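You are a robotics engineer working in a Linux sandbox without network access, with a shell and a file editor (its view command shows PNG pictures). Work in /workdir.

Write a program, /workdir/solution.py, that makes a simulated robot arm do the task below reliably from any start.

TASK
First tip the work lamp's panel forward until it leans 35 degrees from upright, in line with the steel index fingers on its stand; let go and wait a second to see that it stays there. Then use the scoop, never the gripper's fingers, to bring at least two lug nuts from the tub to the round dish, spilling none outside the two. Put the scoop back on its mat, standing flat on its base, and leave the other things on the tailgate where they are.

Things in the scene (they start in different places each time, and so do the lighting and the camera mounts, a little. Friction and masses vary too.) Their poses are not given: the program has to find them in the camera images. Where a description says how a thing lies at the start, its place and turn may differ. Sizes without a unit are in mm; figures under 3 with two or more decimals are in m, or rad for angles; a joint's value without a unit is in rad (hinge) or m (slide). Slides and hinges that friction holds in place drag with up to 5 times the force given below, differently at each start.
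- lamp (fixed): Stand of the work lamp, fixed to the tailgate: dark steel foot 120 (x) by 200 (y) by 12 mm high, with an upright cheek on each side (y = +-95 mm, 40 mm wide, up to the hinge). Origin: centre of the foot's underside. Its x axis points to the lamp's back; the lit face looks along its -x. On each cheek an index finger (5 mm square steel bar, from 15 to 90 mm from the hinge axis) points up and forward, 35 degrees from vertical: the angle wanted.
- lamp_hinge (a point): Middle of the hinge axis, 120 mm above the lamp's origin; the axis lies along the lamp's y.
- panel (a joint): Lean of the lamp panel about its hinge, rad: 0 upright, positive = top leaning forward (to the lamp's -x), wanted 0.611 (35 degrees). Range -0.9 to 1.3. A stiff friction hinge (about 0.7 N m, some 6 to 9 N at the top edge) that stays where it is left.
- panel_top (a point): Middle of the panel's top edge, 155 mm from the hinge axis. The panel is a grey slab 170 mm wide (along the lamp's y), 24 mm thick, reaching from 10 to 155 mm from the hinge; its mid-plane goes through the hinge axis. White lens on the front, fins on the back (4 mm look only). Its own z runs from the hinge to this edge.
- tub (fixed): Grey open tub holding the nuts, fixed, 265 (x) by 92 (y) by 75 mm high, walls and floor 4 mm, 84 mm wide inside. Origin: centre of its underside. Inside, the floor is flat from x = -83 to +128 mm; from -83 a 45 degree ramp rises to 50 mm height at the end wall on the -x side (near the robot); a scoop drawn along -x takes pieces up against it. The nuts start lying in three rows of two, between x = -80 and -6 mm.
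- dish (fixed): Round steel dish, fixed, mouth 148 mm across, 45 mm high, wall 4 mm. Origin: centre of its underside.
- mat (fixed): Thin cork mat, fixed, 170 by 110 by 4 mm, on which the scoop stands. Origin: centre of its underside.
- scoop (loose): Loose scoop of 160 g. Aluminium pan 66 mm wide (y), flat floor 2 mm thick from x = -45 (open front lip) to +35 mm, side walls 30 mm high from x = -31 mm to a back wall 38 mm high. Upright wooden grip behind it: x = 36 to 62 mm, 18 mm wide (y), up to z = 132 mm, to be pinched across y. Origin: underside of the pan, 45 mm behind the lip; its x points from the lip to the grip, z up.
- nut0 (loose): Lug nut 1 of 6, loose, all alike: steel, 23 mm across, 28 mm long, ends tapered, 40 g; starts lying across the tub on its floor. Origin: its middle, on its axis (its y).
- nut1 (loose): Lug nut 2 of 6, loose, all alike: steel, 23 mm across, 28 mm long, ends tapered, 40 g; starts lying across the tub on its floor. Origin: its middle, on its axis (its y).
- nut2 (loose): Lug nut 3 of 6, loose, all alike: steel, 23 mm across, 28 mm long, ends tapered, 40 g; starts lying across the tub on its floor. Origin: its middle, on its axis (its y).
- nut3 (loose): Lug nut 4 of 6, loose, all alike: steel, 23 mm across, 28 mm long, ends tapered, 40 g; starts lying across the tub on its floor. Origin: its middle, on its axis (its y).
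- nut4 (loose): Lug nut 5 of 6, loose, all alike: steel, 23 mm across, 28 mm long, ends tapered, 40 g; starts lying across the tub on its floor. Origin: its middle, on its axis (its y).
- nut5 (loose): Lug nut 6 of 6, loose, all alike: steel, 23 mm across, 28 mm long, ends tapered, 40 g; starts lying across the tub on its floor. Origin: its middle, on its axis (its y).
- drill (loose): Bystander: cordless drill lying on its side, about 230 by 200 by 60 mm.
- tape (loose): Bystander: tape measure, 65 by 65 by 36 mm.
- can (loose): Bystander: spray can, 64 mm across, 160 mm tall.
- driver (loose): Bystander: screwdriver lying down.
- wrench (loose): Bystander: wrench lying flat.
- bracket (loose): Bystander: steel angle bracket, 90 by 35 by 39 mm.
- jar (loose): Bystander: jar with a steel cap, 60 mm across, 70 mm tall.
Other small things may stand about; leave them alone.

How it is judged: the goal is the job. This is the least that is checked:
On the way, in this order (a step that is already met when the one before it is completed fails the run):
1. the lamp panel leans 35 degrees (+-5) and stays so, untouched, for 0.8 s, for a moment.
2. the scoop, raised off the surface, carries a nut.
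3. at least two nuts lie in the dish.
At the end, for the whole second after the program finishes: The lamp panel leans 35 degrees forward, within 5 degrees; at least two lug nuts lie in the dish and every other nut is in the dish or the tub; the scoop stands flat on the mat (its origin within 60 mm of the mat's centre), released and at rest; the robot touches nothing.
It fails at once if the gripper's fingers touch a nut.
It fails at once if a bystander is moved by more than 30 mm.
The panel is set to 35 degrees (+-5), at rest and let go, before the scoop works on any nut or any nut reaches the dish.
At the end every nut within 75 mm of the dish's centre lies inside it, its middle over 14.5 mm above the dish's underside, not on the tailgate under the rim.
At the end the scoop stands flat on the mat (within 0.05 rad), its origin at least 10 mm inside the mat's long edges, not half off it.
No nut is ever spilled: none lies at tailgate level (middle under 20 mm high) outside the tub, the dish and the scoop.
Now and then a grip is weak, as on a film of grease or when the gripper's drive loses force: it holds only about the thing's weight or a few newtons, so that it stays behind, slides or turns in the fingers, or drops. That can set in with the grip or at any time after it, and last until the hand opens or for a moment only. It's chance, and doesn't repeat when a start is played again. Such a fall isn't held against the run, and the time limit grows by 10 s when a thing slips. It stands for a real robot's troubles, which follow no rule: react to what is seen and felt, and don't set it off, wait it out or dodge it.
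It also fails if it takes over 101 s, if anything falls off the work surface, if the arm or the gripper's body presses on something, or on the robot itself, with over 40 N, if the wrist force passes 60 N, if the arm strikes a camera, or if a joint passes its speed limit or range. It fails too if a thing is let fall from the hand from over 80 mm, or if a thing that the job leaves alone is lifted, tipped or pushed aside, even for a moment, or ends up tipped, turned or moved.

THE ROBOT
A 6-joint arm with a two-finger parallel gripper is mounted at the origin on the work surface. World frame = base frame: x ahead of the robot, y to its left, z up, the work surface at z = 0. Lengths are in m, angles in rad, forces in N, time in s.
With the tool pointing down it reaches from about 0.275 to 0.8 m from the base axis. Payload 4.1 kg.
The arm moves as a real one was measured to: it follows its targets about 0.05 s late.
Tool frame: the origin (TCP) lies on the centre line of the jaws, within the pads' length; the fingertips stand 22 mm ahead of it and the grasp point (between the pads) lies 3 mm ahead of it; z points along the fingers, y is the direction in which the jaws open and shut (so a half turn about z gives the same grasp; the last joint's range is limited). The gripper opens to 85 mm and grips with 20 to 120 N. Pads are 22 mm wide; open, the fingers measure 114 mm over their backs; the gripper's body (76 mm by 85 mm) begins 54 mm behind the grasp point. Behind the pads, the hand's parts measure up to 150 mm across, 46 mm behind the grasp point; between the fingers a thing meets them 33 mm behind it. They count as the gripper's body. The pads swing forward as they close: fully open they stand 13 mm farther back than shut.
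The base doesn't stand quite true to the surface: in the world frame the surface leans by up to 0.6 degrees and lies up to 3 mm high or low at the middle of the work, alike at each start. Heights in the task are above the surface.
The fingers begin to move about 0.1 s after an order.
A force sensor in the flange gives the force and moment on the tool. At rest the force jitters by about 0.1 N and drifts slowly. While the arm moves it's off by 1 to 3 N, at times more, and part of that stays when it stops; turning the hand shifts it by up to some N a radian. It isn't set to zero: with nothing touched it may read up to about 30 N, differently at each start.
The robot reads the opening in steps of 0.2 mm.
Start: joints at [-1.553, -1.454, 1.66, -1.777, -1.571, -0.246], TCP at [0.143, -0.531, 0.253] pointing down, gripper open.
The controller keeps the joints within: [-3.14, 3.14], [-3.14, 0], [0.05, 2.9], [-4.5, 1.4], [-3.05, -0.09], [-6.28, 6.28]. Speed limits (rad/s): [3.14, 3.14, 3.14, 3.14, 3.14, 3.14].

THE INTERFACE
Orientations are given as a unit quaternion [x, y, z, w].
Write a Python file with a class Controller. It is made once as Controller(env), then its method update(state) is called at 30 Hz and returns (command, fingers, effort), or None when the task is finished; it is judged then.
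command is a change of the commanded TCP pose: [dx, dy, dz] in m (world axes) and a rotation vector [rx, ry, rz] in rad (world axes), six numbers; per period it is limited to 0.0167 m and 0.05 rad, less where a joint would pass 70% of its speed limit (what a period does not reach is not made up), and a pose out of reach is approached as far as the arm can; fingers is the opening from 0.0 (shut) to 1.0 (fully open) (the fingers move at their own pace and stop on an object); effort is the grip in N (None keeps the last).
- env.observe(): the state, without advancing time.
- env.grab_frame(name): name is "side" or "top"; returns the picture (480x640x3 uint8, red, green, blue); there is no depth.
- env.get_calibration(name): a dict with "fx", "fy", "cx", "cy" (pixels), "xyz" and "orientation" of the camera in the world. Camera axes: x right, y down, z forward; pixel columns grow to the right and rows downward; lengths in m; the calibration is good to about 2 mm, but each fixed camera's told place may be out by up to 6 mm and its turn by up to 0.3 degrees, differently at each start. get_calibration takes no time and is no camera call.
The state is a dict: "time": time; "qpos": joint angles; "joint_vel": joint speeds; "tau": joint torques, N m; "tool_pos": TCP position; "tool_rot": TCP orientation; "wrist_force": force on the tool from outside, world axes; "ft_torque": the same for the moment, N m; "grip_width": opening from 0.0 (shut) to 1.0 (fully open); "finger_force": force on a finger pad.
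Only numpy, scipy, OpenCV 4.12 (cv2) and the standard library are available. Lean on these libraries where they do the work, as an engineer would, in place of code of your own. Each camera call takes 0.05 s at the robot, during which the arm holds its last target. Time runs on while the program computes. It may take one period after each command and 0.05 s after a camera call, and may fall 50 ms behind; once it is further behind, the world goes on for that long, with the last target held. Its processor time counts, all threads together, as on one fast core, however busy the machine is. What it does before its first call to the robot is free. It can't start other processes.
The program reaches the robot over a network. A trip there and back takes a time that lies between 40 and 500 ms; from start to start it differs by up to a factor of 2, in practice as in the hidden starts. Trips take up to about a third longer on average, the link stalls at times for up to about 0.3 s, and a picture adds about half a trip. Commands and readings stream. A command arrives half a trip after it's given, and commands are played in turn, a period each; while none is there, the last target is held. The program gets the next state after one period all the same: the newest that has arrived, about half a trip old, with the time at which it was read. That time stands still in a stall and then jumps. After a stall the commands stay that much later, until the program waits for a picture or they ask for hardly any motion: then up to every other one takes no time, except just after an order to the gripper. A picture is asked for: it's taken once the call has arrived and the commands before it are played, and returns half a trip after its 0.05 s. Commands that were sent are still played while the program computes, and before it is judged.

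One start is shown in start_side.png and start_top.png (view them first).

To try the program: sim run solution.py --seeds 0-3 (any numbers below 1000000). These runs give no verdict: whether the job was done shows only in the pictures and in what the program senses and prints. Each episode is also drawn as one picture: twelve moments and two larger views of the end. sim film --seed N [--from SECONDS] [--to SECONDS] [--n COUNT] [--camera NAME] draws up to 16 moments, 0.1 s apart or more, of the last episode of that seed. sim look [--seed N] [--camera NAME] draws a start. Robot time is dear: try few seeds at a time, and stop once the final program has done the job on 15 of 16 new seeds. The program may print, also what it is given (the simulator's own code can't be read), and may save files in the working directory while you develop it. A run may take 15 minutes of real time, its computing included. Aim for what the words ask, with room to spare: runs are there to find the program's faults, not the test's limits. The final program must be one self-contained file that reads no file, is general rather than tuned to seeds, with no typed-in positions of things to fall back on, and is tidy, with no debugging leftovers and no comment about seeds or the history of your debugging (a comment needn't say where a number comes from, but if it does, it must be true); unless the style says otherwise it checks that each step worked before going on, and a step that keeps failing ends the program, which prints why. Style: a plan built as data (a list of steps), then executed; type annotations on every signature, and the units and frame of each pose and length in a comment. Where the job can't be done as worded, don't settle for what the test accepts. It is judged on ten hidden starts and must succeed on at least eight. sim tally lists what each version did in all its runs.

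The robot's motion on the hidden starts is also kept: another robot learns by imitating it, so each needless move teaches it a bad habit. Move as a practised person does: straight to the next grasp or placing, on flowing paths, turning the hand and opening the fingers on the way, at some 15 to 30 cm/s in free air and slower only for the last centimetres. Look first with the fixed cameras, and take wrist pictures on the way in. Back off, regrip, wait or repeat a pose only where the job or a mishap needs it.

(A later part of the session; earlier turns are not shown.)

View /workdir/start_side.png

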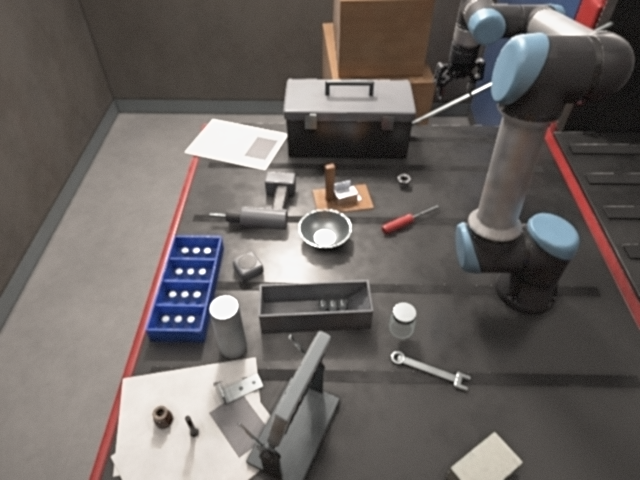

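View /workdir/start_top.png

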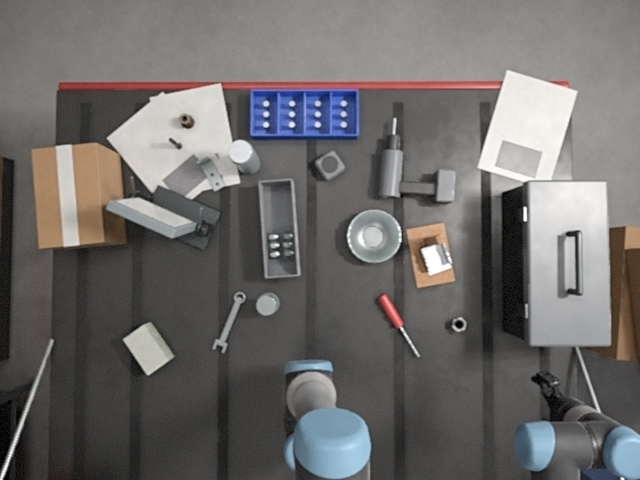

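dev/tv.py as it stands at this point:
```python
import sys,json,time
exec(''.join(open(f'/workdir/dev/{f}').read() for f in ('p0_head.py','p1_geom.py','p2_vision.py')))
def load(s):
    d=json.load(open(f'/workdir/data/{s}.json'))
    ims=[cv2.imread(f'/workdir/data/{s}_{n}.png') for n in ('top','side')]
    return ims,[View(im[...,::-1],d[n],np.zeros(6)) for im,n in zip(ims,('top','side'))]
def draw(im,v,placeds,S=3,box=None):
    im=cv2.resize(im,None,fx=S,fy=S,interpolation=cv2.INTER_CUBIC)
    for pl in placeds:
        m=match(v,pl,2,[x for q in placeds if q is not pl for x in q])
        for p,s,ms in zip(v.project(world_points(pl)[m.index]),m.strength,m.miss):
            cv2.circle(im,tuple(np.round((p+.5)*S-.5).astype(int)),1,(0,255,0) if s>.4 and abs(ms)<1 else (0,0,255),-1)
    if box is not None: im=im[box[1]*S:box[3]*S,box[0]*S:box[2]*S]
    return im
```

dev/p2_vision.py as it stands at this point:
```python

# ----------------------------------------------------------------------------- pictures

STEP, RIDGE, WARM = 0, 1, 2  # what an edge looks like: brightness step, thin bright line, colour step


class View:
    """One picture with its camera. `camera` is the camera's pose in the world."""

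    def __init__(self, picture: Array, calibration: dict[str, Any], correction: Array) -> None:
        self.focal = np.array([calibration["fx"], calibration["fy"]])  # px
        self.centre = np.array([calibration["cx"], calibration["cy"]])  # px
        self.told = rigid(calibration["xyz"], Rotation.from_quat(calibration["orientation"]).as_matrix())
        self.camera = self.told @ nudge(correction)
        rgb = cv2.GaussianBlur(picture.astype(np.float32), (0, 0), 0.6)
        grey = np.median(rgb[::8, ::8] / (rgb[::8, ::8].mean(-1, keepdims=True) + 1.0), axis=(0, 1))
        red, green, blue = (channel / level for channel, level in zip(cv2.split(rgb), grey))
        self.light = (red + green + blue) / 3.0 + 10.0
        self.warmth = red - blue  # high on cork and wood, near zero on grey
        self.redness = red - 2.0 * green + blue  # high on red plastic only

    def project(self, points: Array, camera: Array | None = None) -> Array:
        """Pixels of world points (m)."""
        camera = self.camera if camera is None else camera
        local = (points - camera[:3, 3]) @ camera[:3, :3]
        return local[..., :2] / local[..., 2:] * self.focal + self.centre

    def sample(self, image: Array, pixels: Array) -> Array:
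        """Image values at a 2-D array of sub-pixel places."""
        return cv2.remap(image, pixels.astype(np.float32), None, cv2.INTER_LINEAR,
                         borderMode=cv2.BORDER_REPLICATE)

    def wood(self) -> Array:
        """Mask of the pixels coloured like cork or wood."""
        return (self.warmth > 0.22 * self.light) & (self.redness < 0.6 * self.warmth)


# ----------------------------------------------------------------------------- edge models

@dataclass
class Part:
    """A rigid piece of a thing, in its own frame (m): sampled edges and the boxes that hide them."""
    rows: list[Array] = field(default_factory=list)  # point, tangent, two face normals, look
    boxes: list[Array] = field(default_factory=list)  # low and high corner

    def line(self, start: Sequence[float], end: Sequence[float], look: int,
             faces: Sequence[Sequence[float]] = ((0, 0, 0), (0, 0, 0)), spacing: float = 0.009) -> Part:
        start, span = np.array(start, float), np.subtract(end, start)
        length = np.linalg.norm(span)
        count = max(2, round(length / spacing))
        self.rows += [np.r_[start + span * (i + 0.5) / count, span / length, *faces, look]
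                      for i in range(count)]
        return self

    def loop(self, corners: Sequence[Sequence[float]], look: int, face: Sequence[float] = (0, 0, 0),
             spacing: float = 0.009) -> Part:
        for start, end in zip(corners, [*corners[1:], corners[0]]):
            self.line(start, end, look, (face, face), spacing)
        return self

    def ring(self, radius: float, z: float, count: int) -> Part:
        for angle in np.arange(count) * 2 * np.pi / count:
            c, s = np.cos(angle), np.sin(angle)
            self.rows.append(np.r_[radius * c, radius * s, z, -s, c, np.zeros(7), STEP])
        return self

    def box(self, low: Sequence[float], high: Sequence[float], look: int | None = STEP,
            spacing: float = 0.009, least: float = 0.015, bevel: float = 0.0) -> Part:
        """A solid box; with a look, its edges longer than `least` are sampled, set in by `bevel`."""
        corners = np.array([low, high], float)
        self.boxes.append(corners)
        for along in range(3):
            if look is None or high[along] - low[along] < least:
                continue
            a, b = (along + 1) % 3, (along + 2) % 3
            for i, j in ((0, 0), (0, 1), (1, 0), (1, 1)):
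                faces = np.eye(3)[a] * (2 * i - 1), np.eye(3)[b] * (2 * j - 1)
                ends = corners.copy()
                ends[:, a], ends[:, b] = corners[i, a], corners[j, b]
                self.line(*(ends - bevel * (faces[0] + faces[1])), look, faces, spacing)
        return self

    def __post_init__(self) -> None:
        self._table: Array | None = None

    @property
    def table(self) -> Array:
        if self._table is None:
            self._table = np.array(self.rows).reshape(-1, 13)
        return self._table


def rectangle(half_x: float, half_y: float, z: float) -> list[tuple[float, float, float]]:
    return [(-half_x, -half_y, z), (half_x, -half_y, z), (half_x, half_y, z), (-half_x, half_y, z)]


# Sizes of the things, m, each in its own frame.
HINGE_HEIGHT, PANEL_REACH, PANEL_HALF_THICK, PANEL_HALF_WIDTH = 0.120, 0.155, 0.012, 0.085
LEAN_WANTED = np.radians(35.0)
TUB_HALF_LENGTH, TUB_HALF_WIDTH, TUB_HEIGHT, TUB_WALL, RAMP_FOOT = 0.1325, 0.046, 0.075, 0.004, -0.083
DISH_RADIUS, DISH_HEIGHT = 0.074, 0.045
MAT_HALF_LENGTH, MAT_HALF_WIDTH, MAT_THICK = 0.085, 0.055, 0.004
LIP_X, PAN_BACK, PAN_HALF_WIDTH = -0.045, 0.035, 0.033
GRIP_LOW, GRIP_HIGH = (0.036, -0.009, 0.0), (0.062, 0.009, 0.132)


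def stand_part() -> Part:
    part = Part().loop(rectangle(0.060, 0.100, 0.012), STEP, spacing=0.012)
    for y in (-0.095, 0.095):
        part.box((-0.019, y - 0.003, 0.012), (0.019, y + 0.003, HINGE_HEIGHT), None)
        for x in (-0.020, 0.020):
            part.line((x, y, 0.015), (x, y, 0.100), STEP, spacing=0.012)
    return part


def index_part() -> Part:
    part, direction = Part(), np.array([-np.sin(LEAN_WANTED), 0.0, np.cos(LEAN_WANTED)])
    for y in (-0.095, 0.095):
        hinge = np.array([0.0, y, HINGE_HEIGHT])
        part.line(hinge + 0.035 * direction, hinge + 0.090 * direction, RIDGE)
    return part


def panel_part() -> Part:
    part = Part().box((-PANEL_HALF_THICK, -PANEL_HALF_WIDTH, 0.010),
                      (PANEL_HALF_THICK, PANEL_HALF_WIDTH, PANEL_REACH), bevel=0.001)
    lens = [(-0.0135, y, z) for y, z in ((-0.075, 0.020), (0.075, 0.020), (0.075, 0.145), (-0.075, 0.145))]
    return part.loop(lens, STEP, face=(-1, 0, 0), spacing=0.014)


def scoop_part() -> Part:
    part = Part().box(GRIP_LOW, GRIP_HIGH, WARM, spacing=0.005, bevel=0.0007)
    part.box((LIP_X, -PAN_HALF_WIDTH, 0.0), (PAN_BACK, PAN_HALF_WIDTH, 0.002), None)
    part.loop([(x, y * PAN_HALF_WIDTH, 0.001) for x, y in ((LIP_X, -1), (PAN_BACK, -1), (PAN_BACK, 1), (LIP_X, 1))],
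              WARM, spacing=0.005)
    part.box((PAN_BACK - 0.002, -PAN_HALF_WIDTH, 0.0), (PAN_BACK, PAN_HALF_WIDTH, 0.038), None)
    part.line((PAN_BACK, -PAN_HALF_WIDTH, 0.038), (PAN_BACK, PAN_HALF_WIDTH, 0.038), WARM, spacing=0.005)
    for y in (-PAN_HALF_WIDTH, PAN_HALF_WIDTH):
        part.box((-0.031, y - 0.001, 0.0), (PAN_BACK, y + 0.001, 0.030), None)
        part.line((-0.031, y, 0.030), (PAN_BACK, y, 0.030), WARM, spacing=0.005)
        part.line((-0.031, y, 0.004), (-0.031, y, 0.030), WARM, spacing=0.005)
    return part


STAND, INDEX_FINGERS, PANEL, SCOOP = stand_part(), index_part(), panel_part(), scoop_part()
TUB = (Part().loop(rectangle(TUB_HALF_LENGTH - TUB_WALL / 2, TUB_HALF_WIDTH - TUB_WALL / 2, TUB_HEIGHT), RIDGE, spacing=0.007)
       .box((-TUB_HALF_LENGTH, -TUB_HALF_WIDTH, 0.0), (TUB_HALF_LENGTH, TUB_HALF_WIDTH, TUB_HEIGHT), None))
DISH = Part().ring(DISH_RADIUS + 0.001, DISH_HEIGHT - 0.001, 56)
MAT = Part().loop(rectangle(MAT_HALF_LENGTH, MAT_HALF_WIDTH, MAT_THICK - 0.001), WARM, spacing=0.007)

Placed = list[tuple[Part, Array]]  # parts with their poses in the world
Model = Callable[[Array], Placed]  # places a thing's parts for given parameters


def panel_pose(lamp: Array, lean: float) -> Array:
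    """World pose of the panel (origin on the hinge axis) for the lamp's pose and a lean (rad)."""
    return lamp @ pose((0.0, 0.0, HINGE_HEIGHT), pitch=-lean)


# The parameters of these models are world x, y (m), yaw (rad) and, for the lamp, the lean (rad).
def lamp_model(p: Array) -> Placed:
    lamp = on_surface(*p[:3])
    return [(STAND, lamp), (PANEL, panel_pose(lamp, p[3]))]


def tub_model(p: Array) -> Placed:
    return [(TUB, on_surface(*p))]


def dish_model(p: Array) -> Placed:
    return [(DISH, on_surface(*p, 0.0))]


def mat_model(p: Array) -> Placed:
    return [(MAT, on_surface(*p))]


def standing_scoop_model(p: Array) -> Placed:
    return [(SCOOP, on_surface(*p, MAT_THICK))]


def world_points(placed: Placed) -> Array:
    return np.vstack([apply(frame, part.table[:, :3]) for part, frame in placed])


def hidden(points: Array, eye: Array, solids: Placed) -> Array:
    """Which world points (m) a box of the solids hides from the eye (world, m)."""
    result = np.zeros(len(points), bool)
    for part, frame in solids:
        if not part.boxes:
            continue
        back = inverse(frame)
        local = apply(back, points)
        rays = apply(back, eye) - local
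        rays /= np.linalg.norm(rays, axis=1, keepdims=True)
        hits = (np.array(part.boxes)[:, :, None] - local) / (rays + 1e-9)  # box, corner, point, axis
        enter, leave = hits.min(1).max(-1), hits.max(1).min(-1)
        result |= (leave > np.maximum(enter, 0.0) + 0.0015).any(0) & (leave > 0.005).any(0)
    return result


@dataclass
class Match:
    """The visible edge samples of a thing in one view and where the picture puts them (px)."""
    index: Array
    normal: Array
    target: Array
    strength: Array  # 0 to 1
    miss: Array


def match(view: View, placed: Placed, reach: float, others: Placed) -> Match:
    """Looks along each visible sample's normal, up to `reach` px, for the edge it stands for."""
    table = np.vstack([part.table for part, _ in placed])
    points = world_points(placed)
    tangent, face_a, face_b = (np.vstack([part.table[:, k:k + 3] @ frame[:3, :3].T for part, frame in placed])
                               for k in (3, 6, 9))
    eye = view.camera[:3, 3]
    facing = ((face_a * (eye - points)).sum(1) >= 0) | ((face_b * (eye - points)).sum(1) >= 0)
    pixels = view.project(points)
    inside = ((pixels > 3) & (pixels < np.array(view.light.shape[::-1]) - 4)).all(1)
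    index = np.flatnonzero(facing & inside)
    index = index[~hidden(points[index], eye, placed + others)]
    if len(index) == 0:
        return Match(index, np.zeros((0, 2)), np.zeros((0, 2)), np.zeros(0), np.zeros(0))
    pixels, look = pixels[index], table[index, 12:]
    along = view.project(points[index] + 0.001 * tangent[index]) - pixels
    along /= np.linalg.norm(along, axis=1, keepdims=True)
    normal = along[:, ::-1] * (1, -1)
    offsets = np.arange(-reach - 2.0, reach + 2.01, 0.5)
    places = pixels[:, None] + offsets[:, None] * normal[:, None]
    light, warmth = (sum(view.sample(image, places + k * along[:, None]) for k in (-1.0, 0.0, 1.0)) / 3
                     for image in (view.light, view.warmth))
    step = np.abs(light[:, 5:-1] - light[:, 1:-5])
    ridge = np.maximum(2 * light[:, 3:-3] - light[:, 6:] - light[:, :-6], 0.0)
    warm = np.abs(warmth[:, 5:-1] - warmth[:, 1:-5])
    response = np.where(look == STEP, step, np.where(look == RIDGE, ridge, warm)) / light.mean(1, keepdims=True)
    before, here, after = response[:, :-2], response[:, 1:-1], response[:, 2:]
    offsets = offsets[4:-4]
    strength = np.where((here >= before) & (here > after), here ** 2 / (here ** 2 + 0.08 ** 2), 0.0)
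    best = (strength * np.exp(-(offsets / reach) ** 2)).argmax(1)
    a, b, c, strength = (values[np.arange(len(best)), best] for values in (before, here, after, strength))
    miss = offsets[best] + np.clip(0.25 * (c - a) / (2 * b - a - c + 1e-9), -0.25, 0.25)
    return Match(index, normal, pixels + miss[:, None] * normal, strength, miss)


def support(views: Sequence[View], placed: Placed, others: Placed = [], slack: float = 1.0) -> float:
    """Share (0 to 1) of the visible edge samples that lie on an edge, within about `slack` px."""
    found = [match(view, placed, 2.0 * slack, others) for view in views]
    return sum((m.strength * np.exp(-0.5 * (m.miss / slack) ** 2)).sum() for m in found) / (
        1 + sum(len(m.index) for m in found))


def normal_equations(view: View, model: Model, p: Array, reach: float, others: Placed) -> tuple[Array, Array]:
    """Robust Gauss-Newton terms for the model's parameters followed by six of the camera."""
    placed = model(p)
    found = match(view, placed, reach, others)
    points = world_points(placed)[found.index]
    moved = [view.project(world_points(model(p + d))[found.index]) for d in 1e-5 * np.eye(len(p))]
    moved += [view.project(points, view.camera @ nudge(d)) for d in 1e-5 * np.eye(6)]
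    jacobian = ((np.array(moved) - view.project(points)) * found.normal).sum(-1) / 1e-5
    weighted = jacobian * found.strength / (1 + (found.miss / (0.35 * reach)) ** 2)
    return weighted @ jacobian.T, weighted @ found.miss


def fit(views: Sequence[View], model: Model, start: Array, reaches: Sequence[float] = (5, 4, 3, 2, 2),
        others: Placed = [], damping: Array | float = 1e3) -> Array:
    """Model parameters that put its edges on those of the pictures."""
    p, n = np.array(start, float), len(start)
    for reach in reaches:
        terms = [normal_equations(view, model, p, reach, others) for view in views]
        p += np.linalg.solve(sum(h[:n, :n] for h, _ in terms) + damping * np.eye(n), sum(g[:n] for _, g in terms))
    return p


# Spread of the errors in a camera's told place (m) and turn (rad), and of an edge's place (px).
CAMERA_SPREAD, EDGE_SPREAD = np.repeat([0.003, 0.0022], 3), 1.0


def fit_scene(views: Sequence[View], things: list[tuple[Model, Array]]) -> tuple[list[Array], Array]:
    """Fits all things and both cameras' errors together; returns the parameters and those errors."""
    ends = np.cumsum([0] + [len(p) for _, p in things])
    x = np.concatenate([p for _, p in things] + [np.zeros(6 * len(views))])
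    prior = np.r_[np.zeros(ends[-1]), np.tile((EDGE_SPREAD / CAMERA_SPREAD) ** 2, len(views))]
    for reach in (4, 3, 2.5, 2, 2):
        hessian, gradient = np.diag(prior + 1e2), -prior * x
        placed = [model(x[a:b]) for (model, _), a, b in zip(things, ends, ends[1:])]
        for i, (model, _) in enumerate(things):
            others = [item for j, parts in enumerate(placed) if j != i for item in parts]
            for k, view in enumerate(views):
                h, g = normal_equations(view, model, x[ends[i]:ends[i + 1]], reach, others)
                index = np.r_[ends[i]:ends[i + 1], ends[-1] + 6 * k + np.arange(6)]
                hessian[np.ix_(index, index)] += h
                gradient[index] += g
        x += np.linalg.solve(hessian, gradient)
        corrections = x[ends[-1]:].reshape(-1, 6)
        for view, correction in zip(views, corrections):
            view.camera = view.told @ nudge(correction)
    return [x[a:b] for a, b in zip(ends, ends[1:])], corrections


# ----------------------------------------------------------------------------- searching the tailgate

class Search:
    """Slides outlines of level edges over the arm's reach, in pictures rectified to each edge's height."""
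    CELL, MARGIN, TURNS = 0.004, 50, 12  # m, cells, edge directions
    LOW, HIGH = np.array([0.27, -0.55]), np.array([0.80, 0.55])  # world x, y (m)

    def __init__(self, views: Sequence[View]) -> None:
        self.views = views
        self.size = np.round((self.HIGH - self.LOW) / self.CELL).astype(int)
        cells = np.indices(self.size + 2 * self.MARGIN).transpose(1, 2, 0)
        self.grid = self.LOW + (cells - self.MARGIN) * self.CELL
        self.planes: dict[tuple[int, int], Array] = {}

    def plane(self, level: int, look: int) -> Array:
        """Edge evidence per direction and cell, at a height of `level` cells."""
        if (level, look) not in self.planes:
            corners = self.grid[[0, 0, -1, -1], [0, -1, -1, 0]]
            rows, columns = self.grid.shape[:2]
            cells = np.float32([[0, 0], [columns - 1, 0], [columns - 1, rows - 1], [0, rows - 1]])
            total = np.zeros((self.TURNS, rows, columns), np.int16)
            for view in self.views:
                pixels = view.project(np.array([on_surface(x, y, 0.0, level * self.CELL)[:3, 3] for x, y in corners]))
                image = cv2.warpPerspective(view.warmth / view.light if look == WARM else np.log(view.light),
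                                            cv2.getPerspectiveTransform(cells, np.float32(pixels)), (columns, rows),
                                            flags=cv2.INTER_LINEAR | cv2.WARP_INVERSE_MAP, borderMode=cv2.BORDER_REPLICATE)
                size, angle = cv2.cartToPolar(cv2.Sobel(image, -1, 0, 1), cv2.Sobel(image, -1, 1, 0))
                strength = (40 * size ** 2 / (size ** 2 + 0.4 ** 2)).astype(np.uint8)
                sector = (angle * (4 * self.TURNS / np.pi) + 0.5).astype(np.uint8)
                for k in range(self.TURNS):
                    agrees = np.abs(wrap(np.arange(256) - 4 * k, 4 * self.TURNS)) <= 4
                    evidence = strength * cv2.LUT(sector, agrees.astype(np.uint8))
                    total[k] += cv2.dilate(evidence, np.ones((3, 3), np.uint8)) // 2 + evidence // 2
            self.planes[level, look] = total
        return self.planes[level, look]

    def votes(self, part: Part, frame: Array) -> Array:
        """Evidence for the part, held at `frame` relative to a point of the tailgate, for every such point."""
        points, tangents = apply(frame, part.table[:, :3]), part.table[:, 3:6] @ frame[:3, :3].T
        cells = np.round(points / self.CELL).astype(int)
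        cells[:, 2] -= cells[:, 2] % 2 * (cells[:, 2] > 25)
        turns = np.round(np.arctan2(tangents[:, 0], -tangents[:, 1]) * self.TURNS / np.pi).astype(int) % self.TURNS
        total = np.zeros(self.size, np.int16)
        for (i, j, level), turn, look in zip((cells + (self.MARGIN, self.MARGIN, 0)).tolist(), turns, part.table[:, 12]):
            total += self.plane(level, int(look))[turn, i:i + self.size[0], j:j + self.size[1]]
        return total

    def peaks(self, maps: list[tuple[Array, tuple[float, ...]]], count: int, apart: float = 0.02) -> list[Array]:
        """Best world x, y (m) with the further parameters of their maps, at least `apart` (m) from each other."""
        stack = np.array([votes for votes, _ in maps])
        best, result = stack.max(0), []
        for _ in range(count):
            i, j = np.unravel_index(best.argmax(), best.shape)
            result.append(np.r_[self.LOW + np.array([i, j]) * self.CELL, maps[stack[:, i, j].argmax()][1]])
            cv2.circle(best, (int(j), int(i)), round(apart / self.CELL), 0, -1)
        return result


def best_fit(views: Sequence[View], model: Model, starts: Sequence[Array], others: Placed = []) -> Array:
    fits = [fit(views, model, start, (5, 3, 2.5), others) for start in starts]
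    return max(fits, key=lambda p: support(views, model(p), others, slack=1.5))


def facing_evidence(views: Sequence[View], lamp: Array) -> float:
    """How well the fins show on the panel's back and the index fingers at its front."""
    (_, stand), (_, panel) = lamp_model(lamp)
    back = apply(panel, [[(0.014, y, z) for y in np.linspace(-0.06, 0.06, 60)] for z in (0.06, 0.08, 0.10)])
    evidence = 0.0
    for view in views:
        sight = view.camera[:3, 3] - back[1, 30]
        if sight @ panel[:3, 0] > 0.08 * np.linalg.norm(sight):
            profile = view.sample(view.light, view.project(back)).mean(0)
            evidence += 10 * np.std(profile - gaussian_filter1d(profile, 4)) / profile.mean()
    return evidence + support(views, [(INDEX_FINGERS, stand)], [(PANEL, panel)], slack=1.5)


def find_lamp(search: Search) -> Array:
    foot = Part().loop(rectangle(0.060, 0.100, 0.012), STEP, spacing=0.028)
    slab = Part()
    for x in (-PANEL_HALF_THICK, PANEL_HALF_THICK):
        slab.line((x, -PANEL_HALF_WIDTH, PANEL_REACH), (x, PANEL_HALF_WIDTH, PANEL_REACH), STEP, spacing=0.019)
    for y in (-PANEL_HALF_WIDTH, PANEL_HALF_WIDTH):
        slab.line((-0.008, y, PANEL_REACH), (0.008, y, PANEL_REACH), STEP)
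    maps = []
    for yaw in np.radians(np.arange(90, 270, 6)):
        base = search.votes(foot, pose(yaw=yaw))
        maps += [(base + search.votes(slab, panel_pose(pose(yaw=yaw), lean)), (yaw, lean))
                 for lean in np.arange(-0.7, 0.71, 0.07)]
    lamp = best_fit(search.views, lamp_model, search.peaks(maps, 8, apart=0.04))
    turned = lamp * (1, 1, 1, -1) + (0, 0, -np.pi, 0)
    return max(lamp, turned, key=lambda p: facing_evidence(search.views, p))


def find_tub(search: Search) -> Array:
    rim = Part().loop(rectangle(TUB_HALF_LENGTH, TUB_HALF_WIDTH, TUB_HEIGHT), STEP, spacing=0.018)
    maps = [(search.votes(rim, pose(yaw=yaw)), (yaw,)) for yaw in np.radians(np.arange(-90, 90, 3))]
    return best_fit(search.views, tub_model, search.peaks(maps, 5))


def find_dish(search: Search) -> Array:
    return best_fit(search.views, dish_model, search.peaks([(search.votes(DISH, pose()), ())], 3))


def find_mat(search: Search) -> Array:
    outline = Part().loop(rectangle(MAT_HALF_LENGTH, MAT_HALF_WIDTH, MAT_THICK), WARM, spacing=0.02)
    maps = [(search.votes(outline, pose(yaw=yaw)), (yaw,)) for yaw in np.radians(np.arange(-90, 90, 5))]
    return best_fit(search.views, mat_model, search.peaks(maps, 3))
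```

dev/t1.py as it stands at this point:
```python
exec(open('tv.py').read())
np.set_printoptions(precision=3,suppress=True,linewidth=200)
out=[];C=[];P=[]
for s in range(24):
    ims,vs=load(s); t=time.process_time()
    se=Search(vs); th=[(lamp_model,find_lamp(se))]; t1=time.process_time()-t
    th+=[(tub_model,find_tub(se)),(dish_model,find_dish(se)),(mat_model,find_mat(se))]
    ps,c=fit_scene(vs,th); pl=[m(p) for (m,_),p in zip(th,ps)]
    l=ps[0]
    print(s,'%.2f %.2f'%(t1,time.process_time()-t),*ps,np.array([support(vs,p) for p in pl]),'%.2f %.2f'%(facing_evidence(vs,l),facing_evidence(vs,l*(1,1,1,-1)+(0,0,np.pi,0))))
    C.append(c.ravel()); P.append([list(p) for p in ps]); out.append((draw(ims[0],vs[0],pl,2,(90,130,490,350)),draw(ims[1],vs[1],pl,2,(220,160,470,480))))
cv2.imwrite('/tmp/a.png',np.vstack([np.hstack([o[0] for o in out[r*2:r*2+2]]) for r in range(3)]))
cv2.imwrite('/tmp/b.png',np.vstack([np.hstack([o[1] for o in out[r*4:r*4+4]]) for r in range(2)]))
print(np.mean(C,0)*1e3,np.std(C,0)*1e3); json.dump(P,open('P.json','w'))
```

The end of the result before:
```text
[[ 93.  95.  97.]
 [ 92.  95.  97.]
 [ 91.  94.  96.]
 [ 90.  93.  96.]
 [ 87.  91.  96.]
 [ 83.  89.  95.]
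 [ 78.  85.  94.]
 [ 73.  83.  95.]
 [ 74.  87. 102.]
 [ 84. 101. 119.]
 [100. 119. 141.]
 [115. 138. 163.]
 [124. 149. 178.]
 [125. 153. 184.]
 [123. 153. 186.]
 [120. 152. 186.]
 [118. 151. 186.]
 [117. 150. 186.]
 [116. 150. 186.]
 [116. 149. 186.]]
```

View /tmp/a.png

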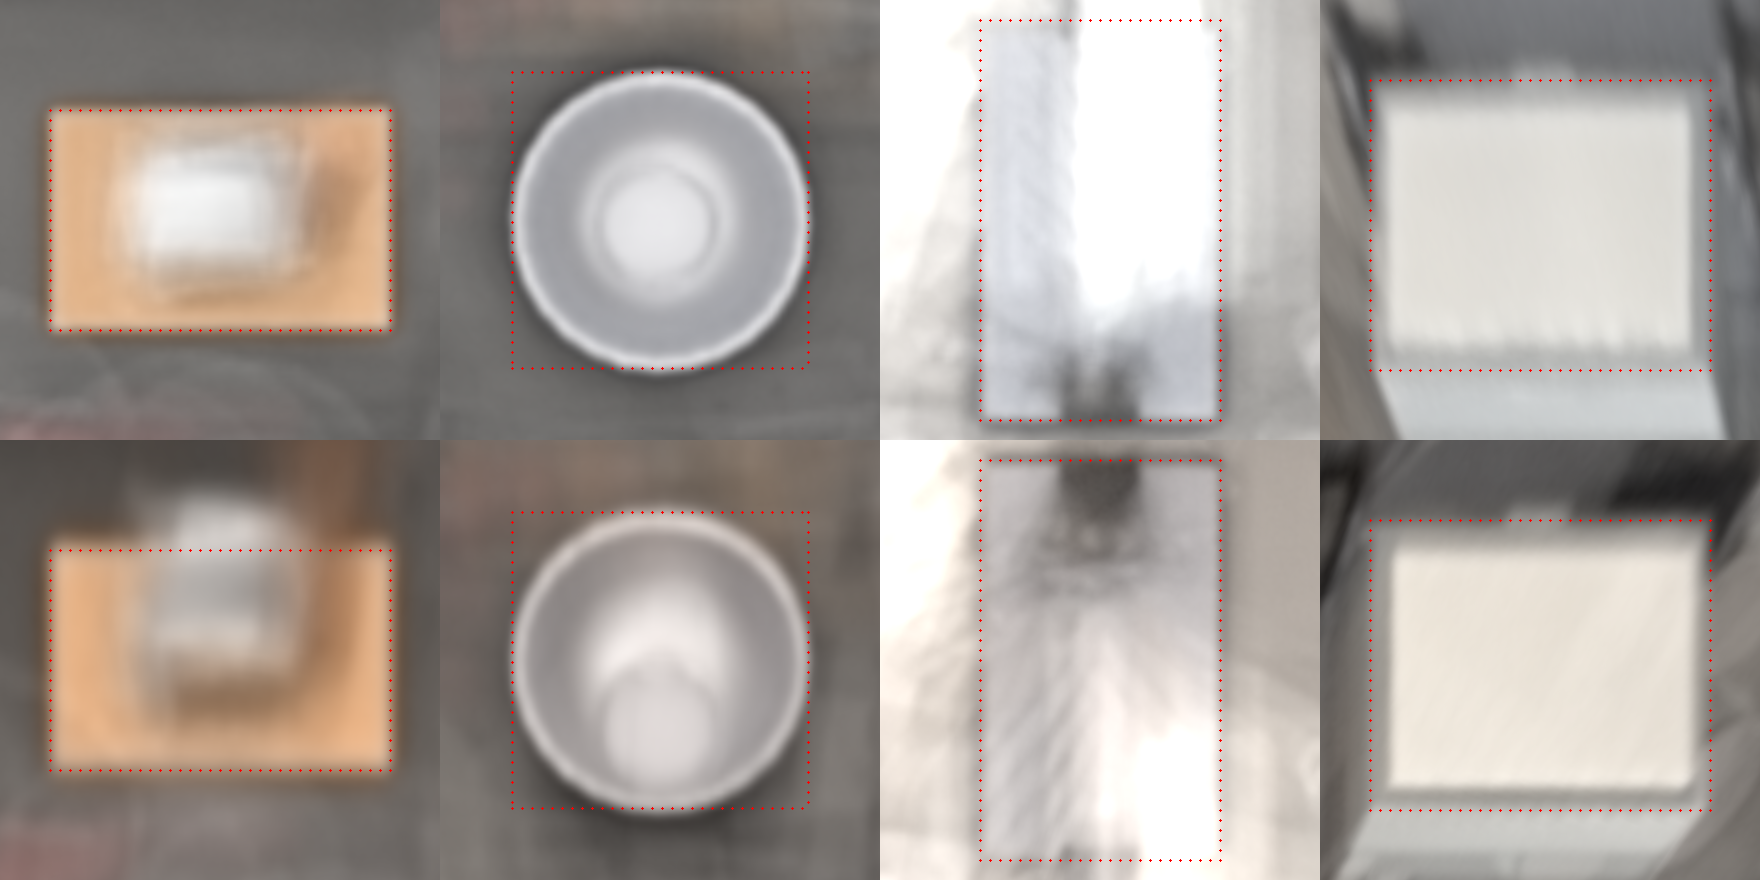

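```bash
cd /workdir/dev; python3 - <<'E'
s=open('p2_vision.py').read()
s=s.replace("    warm = np.abs(warmth[:, 5:-1] - warmth[:, 1:-5])\n","    warm = np.abs(warmth[:, 6:] - warmth[:, :-6])\n    warm = np.sqrt(warm * (step + 0.15 * warm))  # colour bleeds, so brightness places the edge\n")
s=s.replace("DISH_RADIUS + 0.001,","DISH_RADIUS + 0.002,").replace("PANEL_REACH), bevel=0.001)","PANEL_REACH))").replace("-0.0135","-0.013")
s=s.replace(", spacing=0.005, bevel=0.0007)",", spacing=0.005)").replace(", least: float = 0.015, bevel: float = 0.0)",")").replace("its edges longer than `least` are sampled, set in by `bevel`.","its edges are sampled.")
s=s.replace('''        for along in range(3):
            if look is None or high[along] - low[along] < least:
                continue
''','''        for along in range(0 if look is None else 3):
''').replace("self.line(*(ends - bevel * (faces[0] + faces[1])), look","self.line(*ends, look")
s=s.replace("rectangle(MAT_HALF_LENGTH, MAT_HALF_WIDTH, MAT_THICK - 0.001)","rectangle(MAT_HALF_LENGTH + 0.001, MAT_HALF_WIDTH + 0.001, MAT_THICK - 0.001)")
s=s.replace("LIP_X, PAN","CAN_RADIUS, CAN_HEIGHT = 0.032, 0.160\nLIP_X, PAN",1)
s=s.replace("MAT = Part()","CAN = Part().ring(CAN_RADIUS, CAN_HEIGHT, 24)\nfor_can=1\nMAT = Part()").replace("for_can=1\n","")
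s=s.replace("def mat_model",'''def can_model(p: Array) -> Placed:
    return [(CAN, on_surface(*p, 0.0))]


def mat_model''')
s=s.replace('''    lamp = best_fit(search.views, lamp_model, search.peaks(maps, 8, apart=0.04))
    turned = lamp * (1, 1, 1, -1) + (0, 0, -np.pi, 0)
    return max(lamp, turned, key=lambda p: facing_evidence(search.views, p))
''','''    return best_fit(search.views, lamp_model, search.peaks(maps, 8, apart=0.04))


def face_lamp(views: Sequence[View], lamp: Array) -> Array:
    """Settles which side of the lamp is its front, and its lean."""
    turned = lamp * (1, 1, 1, -1) + (0, 0, -np.pi, 0)
    lamp = max(lamp, turned, key=lambda p: facing_evidence(views, p))
    return best_fit(views, lamp_model, [lamp + (0, 0, 0, lean) for lean in (-0.05, 0.0, 0.05)])
''')
s+='''

def find_can(search: Search) -> Array:
    return best_fit(search.views, can_model, search.peaks([(search.votes(CAN, pose()), ())], 6))


def find_scoop_on_mat(search: Search, mat: Array) -> Array:
    pan = Part().loop([(x, y * PAN_HALF_WIDTH, 0.016) for x, y in
                       ((LIP_X, -1), (PAN_BACK, -1), (PAN_BACK, 1), (LIP_X, 1))], WARM, spacing=0.016)
    pan.loop([(x, y, GRIP_HIGH[2]) for x, y in ((0.036, -0.009), (0.062, -0.009), (0.062, 0.009), (0.036, 0.009))], WARM)
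    cells = search.grid[search.MARGIN:-search.MARGIN, search.MARGIN:-search.MARGIN]
    near = np.linalg.norm(cells - mat[:2], axis=-1) < 0.07
    starts = []
    for side in (0.0, np.pi):
        maps = [(search.votes(pan, pose(yaw=yaw)) * near, (yaw,)) for yaw in mat[2] + side + np.arange(-1.5, 1.6, 0.15)]
        starts += search.peaks(maps, 3, apart=0.008)
    return best_fit(search.views, standing_scoop_model, starts)
'''
s=s.replace("np.array([0.80, 0.55])","np.array([0.90, 0.55])")
open('p2_vision.py','w').write(s)
E
cat > t1.py <<'E'
exec(open('tv.py').read())
np.set_printoptions(precision=3,suppress=True,linewidth=220)
out=[];C=[]
for s in range(int(sys.argv[1]),int(sys.argv[2])):
    ims,vs=load(s); t=time.process_time()
    se=Search(vs); th=[(lamp_model,find_lamp(se))]; t1=time.process_time()-t
    th+=[(tub_model,find_tub(se)),(dish_model,find_dish(se)),(mat_model,find_mat(se))]
    ps,c=fit_scene(vs,th); ps[0]=face_lamp(vs,ps[0])
    sc=find_scoop_on_mat(se,ps[3]); can=find_can(se)
    pl=[m(p) for (m,_),p in zip(th,ps)]+[standing_scoop_model(sc),can_model(can)]
    l=ps[0]; C.append(c.ravel())
    print(s,'%.2f'%(time.process_time()-t),l,can,apply(inverse(on_surface(*ps[3])),[*sc[:2],0])[:2],'%.2f'%wrap(sc[2]-ps[3][2]),np.array([support(vs,p) for p in pl]),'%.2f %.2f'%(facing_evidence(vs,l),facing_evidence(vs,l*(1,1,1,-1)+(0,0,np.pi,0))))
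    o=[]
    for k in (0,1):
        u=vs[k].project(apply(pl[4][0][1],[0.01,0,.04])).astype(int)
        o.append(draw(ims[k],vs[k],[pl[4]],4,(u[0]-30,u[1]-30,u[0]+30,u[1]+30)))
    out.append(np.hstack(o))
cv2.imwrite('/tmp/a.png',np.vstack([np.hstack(out[r*4:r*4+4]) for r in range(len(out)//4)]))
print(np.mean(C,0)*1e3,np.std(C,0)*1e3)
E
OPENBLAS_NUM_THREADS=1 python3 t1.py 0 24
```

View /tmp/a.png

```text
0 1.07 [0.523 0.282 3.179 0.037] [0.688 0.143] [ 0.004 -0.065] -3.13 [0.633 0.887 0.837 0.651 0.398 0.641] 1.22 0.09
1 0.97 [ 0.578  0.263  3.038 -0.345] [0.879 0.253] [ 0.017 -0.009] 1.64 [0.608 0.855 0.826 0.637 0.359 0.574] 0.49 0.13
2 0.94 [ 0.411  0.314  3.491 -0.39 ] [0.736 0.119] [ 0.007 -0.064] -3.14 [0.635 0.63  0.846 0.628 0.448 0.611] 0.47 0.10
3 0.96 [ 0.469  0.252  3.007 -0.504] [0.738 0.141] [0.001 0.005] -1.63 [0.588 0.86  0.888 0.58  0.414 0.618] 0.58 0.26
4 0.99 [ 0.526  0.323  3.262 -0.111] [0.734 0.131] [0.02  0.003] -1.67 [0.65  0.863 0.84  0.607 0.348 0.667] 0.62 0.16
5 0.89 [ 0.573  0.323  3.353 -0.034] [0.724 0.12 ] [0.015 0.005] -1.55 [0.665 0.915 0.864 0.647 0.412 0.634] 1.56 0.19
6 0.94 [0.497 0.31  2.768 0.175] [0.76  0.228] [-0.056 -0.   ] -1.64 [0.68  0.885 0.823 0.535 0.329 0.565] 3.00 0.08
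7 0.98 [0.628 0.25  3.098 0.116] [0.737 0.055] [-0.052  0.007] -1.52 [0.661 0.873 0.842 0.629 0.436 0.784] 3.23 0.15
8 1.01 [0.473 0.367 3.642 0.099] [0.716 0.144] [ 0.004 -0.065] -3.12 [0.634 0.943 0.89  0.621 0.431 0.753] 2.86 0.28
9 1.01 [ 0.628  0.315  2.91  -0.043] [0.872 0.265] [-0.054  0.003] -1.55 [0.532 0.867 0.793 0.468 0.37  0.445] 1.30 0.11
10 0.89 [ 0.534  0.261  2.541 -0.194] [0.705 0.135] [ 0.007 -0.069] 3.11 [0.619 0.803 0.863 0.605 0.344 0.655] 0.56 0.12
11 0.90 [ 0.578  0.075  1.756 -0.676] [0.73  0.115] [0.016 0.01 ] -1.52 [0.499 0.922 0.855 0.606 0.418 0.675] 0.29 0.24
12 0.92 [ 0.576  0.268  3.093 -0.135] [0.637 0.072] [ 0.009 -0.065] -3.11 [0.637 0.887 0.888 0.674 0.448 0.749] 0.63 0.09
13 0.89 [0.378 0.348 3.156 0.069] [0.874 0.241] [0.011 0.056] -2.96 [0.659 0.865 0.822 0.53  0.398 0.559] 0.23 0.05
14 0.94 [ 0.578  0.379  3.54  -0.079] [0.745 0.198] [0.005 0.022] -3.09 [0.689 0.948 0.928 0.512 0.434 0.731] 0.89 0.33
15 0.92 [ 0.603  0.336  2.619 -0.142] [0.816 0.246] [0.015 0.01 ] -3.10 [0.639 0.934 0.936 0.589 0.429 0.673] 1.24 0.16
16 0.87 [ 0.546  0.298  2.888 -0.4  ] [0.739 0.106] [ 0.002 -0.067] -3.12 [0.631 0.908 0.808 0.637 0.409 0.719] 0.44 0.19
17 1.01 [ 0.443  0.343  3.187 -0.406] [0.693 0.141] [ 0.016 -0.008] 1.63 [0.594 0.915 0.825 0.586 0.381 0.671] 0.49 0.13
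18 0.93 [0.376 0.372 2.707 0.172] [0.712 0.014] [-0.03   0.015] -3.13 [0.706 0.6   0.798 0.656 0.367 0.648] 1.63 0.04
19 0.97 [ 0.474 -0.543 -1.567  0.737] [0.741 0.126] [ 0.007 -0.065] -3.10 [0.562 0.92  0.83  0.556 0.387 0.778] 0.67 0.21
20 0.93 [ 0.489  0.349  3.241 -0.27 ] [0.708 0.173] [ 0.008 -0.065] 3.13 [0.691 0.945 0.943 0.607 0.411 0.663] 0.71 0.33
21 0.88 [ 0.396  0.302  3.286 -0.502] [0.726 0.129] [0.025 0.008] -1.65 [0.584 0.853 0.666 0.553 0.385 0.623] 0.37 0.16
22 0.96 [ 0.478  0.393  3.    -0.215] [0.683 0.183] [0.035 0.045] -0.03 [0.697 0.906 0.895 0.552 0.439 0.631] 0.58 0.15
23 0.89 [ 0.518  0.362  2.895 -0.022] [0.727 0.114] [0.025 0.024] 3.13 [0.631 0.949 0.914 0.578 0.421 0.827] 0.62 0.21
[ 0.239 -0.25  -4.575  0.216  0.583  0.371 -0.058 -3.014 -3.353 -0.159  0.049 -0.643] [1.421 1.675 1.35  1.263 1.063 1.533 1.619 2.007 1.586 1.357 1.29  2.237]
```

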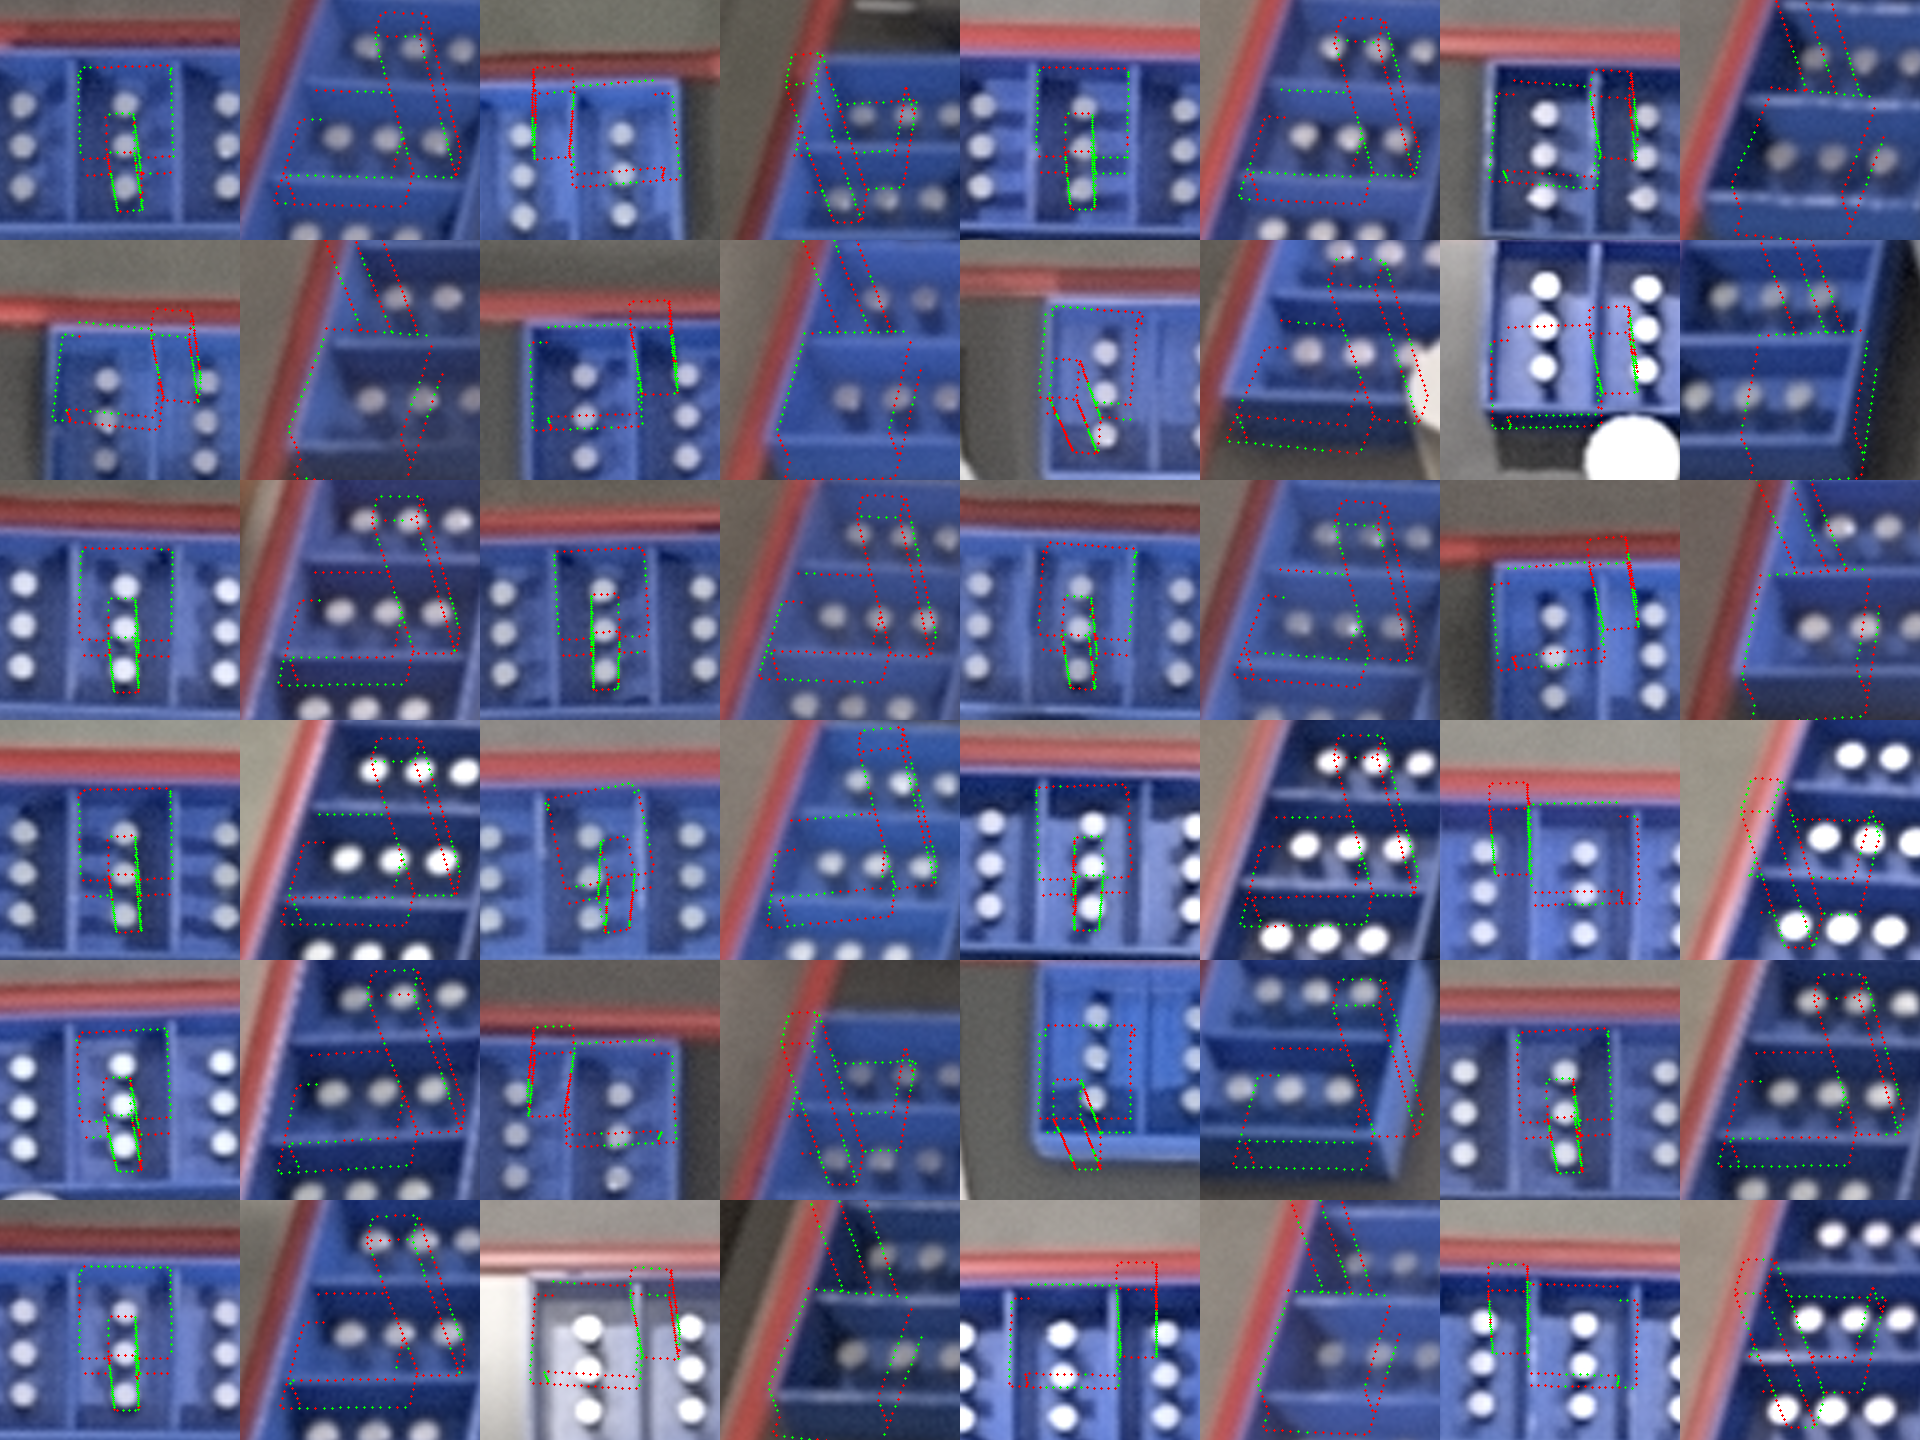

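```bash
cd /workdir/dev; python3 - <<'E'
s=open('p2_vision.py').read()
s=s.replace('''        self.warmth = red - blue  # high on cork and wood, near zero on grey
        self.redness = red - 2.0 * green + blue  # high on red plastic only
''','''        # High on cork and wood, near zero on grey, red and blue things.
        self.warmth = np.maximum(np.minimum(red - blue, 3.0 * (green - blue)), 0.0)
''')
s=s.replace("(self.warmth > 0.22 * self.light) & (self.redness < 0.6 * self.warmth)","self.warmth > 0.22 * self.light")
s=s.replace("def find_lamp(search: Search) -> Array:","def find_lamp(search: Search) -> Array:\n    global DBG")
s=s.replace("    return best_fit(search.views, lamp_model, search.peaks(maps, 8","    DBG=maps\n    return best_fit(search.views, lamp_model, search.peaks(maps, 8")
open('p2_vision.py','w').write(s)
E
cat > t3.py <<'E'
exec(open('tv.py').read())
np.set_printoptions(precision=3,suppress=True,linewidth=220)
P=json.load(open('P.json'))
for s in range(24):
    ims,vs=load(s); se=Search(vs); find_lamp(se)
    st=np.array([m for m,_ in DBG]).max(0); r=[]
    for p in se.peaks(DBG,8,.04):
        i,j=np.round((p[:2]-se.LOW)/se.CELL).astype(int); f=fit(vs,lamp_model,p,(5,3,2.5))
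        r.append('%s%d %.2f/%.2f'%('*' if np.linalg.norm(f[:2]-P[s][0][:2])<.015 else ' ',st[i,j],*[support([v],lamp_model(f),slack=1.5) for v in vs]))
    print(s,' |'.join(r))
E
python3 t3.py
```

```text
0 *2325 0.41/0.64 | 1920 0.38/0.33 | 1889 0.46/0.28 | 1825 0.51/0.35 | 1745 0.60/0.32 | 1730 0.28/0.40 | 1716 0.37/0.44 | 1686 0.53/0.36
1 *2471 0.71/0.54 | 2193 0.45/0.36 | 2131 0.40/0.37 | 2051 0.38/0.36 | 2025 0.36/0.39 | 2000 0.38/0.32 | 1936 0.56/0.35 | 1903 0.39/0.31
2  2007 0.59/0.36 | 1987 0.57/0.40 | 1975 0.52/0.35 |*1929 0.59/0.57 | 1897 0.50/0.34 | 1884 0.45/0.35 | 1867 0.53/0.25 | 1803 0.41/0.40
3  2043 0.56/0.42 |*2016 0.74/0.59 | 2012 0.61/0.39 | 1930 0.63/0.40 | 1883 0.51/0.39 | 1805 0.48/0.34 | 1771 0.39/0.31 | 1756 0.40/0.55
4 *2570 0.75/0.66 | 2238 0.49/0.40 | 2160 0.42/0.37 | 1944 0.50/0.40 | 1879 0.56/0.40 | 1857 0.45/0.36 | 1848 0.33/0.30 | 1845 0.40/0.34
5 *2376 0.75/0.70 | 2027 0.43/0.43 | 1840 0.44/0.29 | 1808 0.54/0.35 | 1768 0.43/0.61 | 1750 0.36/0.36 | 1743 0.30/0.21 | 1739 0.46/0.42
6  2134 0.55/0.39 | 2118 0.51/0.40 |*2095 0.61/0.70 | 2095 0.47/0.42 | 1896 0.31/0.46 | 1873 0.35/0.41 | 1778 0.45/0.48 | 1732 0.38/0.28
7 *2475 0.61/0.69 | 2144 0.36/0.43 | 2126 0.43/0.44 | 2053 0.45/0.45 | 2045 0.36/0.48 | 2002 0.52/0.41 | 1909 0.40/0.39 | 1871 0.51/0.36
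8  2129 0.49/0.33 |*2125 0.73/0.57 | 2074 0.43/0.51 | 2073 0.64/0.50 | 2072 0.56/0.44 | 1957 0.46/0.49 | 1927 0.34/0.41 | 1912 0.51/0.38
9 *2027 0.51/0.48 | 1745 0.32/0.32 | 1742 0.30/0.28 | 1724 0.57/0.35 | 1700 0.35/0.35 | 1680 0.31/0.29 | 1667 0.35/0.27 | 1643 0.56/0.33
10 *2200 0.54/0.52 | 1887 0.68/0.34 | 1858 0.48/0.35 | 1826 0.53/0.33 | 1734 0.40/0.23 | 1705 0.50/0.34 | 1696 0.47/0.34 | 1666 0.40/0.32
11  2102 0.63/0.33 | 2047 0.56/0.38 | 1923 0.44/0.34 | 1896 0.56/0.35 | 1888 0.47/0.31 | 1853 0.40/0.48 | 1818 0.40/0.35 | 1817 0.38/0.63
12 *2400 0.74/0.68 | 2212 0.49/0.53 | 2211 0.51/0.43 | 2141 0.55/0.57 | 2138 0.51/0.50 | 2098 0.58/0.53 | 2091 0.45/0.45 | 2076 0.49/0.65
13 *2416 0.52/0.71 | 1974 0.42/0.24 | 1849 0.65/0.36 | 1820 0.41/0.35 | 1805 0.49/0.25 | 1804 0.35/0.33 | 1743 0.35/0.45 | 1742 0.46/0.55
14 *2222 0.60/0.68 | 2118 0.48/0.43 | 1941 0.51/0.42 | 1938 0.31/0.45 | 1880 0.40/0.42 | 1842 0.43/0.46 | 1839 0.44/0.37 | 1836 0.34/0.48
15 *2435 0.72/0.54 | 1915 0.38/0.47 | 1913 0.41/0.44 | 1910 0.34/0.47 | 1867 0.41/0.46 | 1838 0.41/0.26 | 1824 0.38/0.67 | 1822 0.40/0.41
16 *2190 0.58/0.63 | 2019 0.51/0.45 | 2017 0.57/0.39 | 2009 0.45/0.42 | 1983 0.45/0.47 | 1966 0.43/0.42 | 1951 0.49/0.37 | 1929 0.43/0.44
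17  1822 0.40/0.33 | 1817 0.47/0.33 | 1723 0.35/0.38 | 1713 0.32/0.31 |*1696 0.60/0.55 | 1681 0.45/0.32 | 1619 0.31/0.30 | 1601 0.45/0.44
18 *2233 0.76/0.53 | 2069 0.47/0.43 | 1961 0.35/0.46 | 1924 0.38/0.46 | 1875 0.41/0.32 | 1858 0.27/0.35 | 1852 0.33/0.44 | 1812 0.29/0.46
19  2097 0.73/0.54 | 2075 0.69/0.42 | 2016 0.62/0.51 | 1965 0.52/0.42 | 1952 0.48/0.46 | 1948 0.47/0.50 |*1936 0.60/0.63 | 1915 0.49/0.39
20 *2414 0.67/0.63 | 2102 0.61/0.46 | 2089 0.50/0.43 | 2070 0.34/0.30 | 2067 0.41/0.44 | 1947 0.35/0.42 | 1940 0.51/0.40 | 1939 0.45/0.39
21  2223 0.51/0.45 | 2160 0.39/0.51 | 2083 0.50/0.51 |*2045 0.62/0.55 | 1989 0.40/0.46 | 1946 0.30/0.49 | 1941 0.46/0.51 | 1890 0.42/0.46
22 *2218 0.75/0.67 | 2119 0.69/0.35 | 1957 0.62/0.35 | 1950 0.58/0.38 | 1894 0.57/0.46 | 1885 0.52/0.49 | 1883 0.48/0.39 | 1855 0.45/0.41
23 *2420 0.71/0.56 | 2015 0.64/0.38 | 1973 0.40/0.33 | 1968 0.33/0.42 | 1968 0.60/0.36 | 1904 0.37/0.38 | 1862 0.48/0.45 | 1818 0.39/0.42
```

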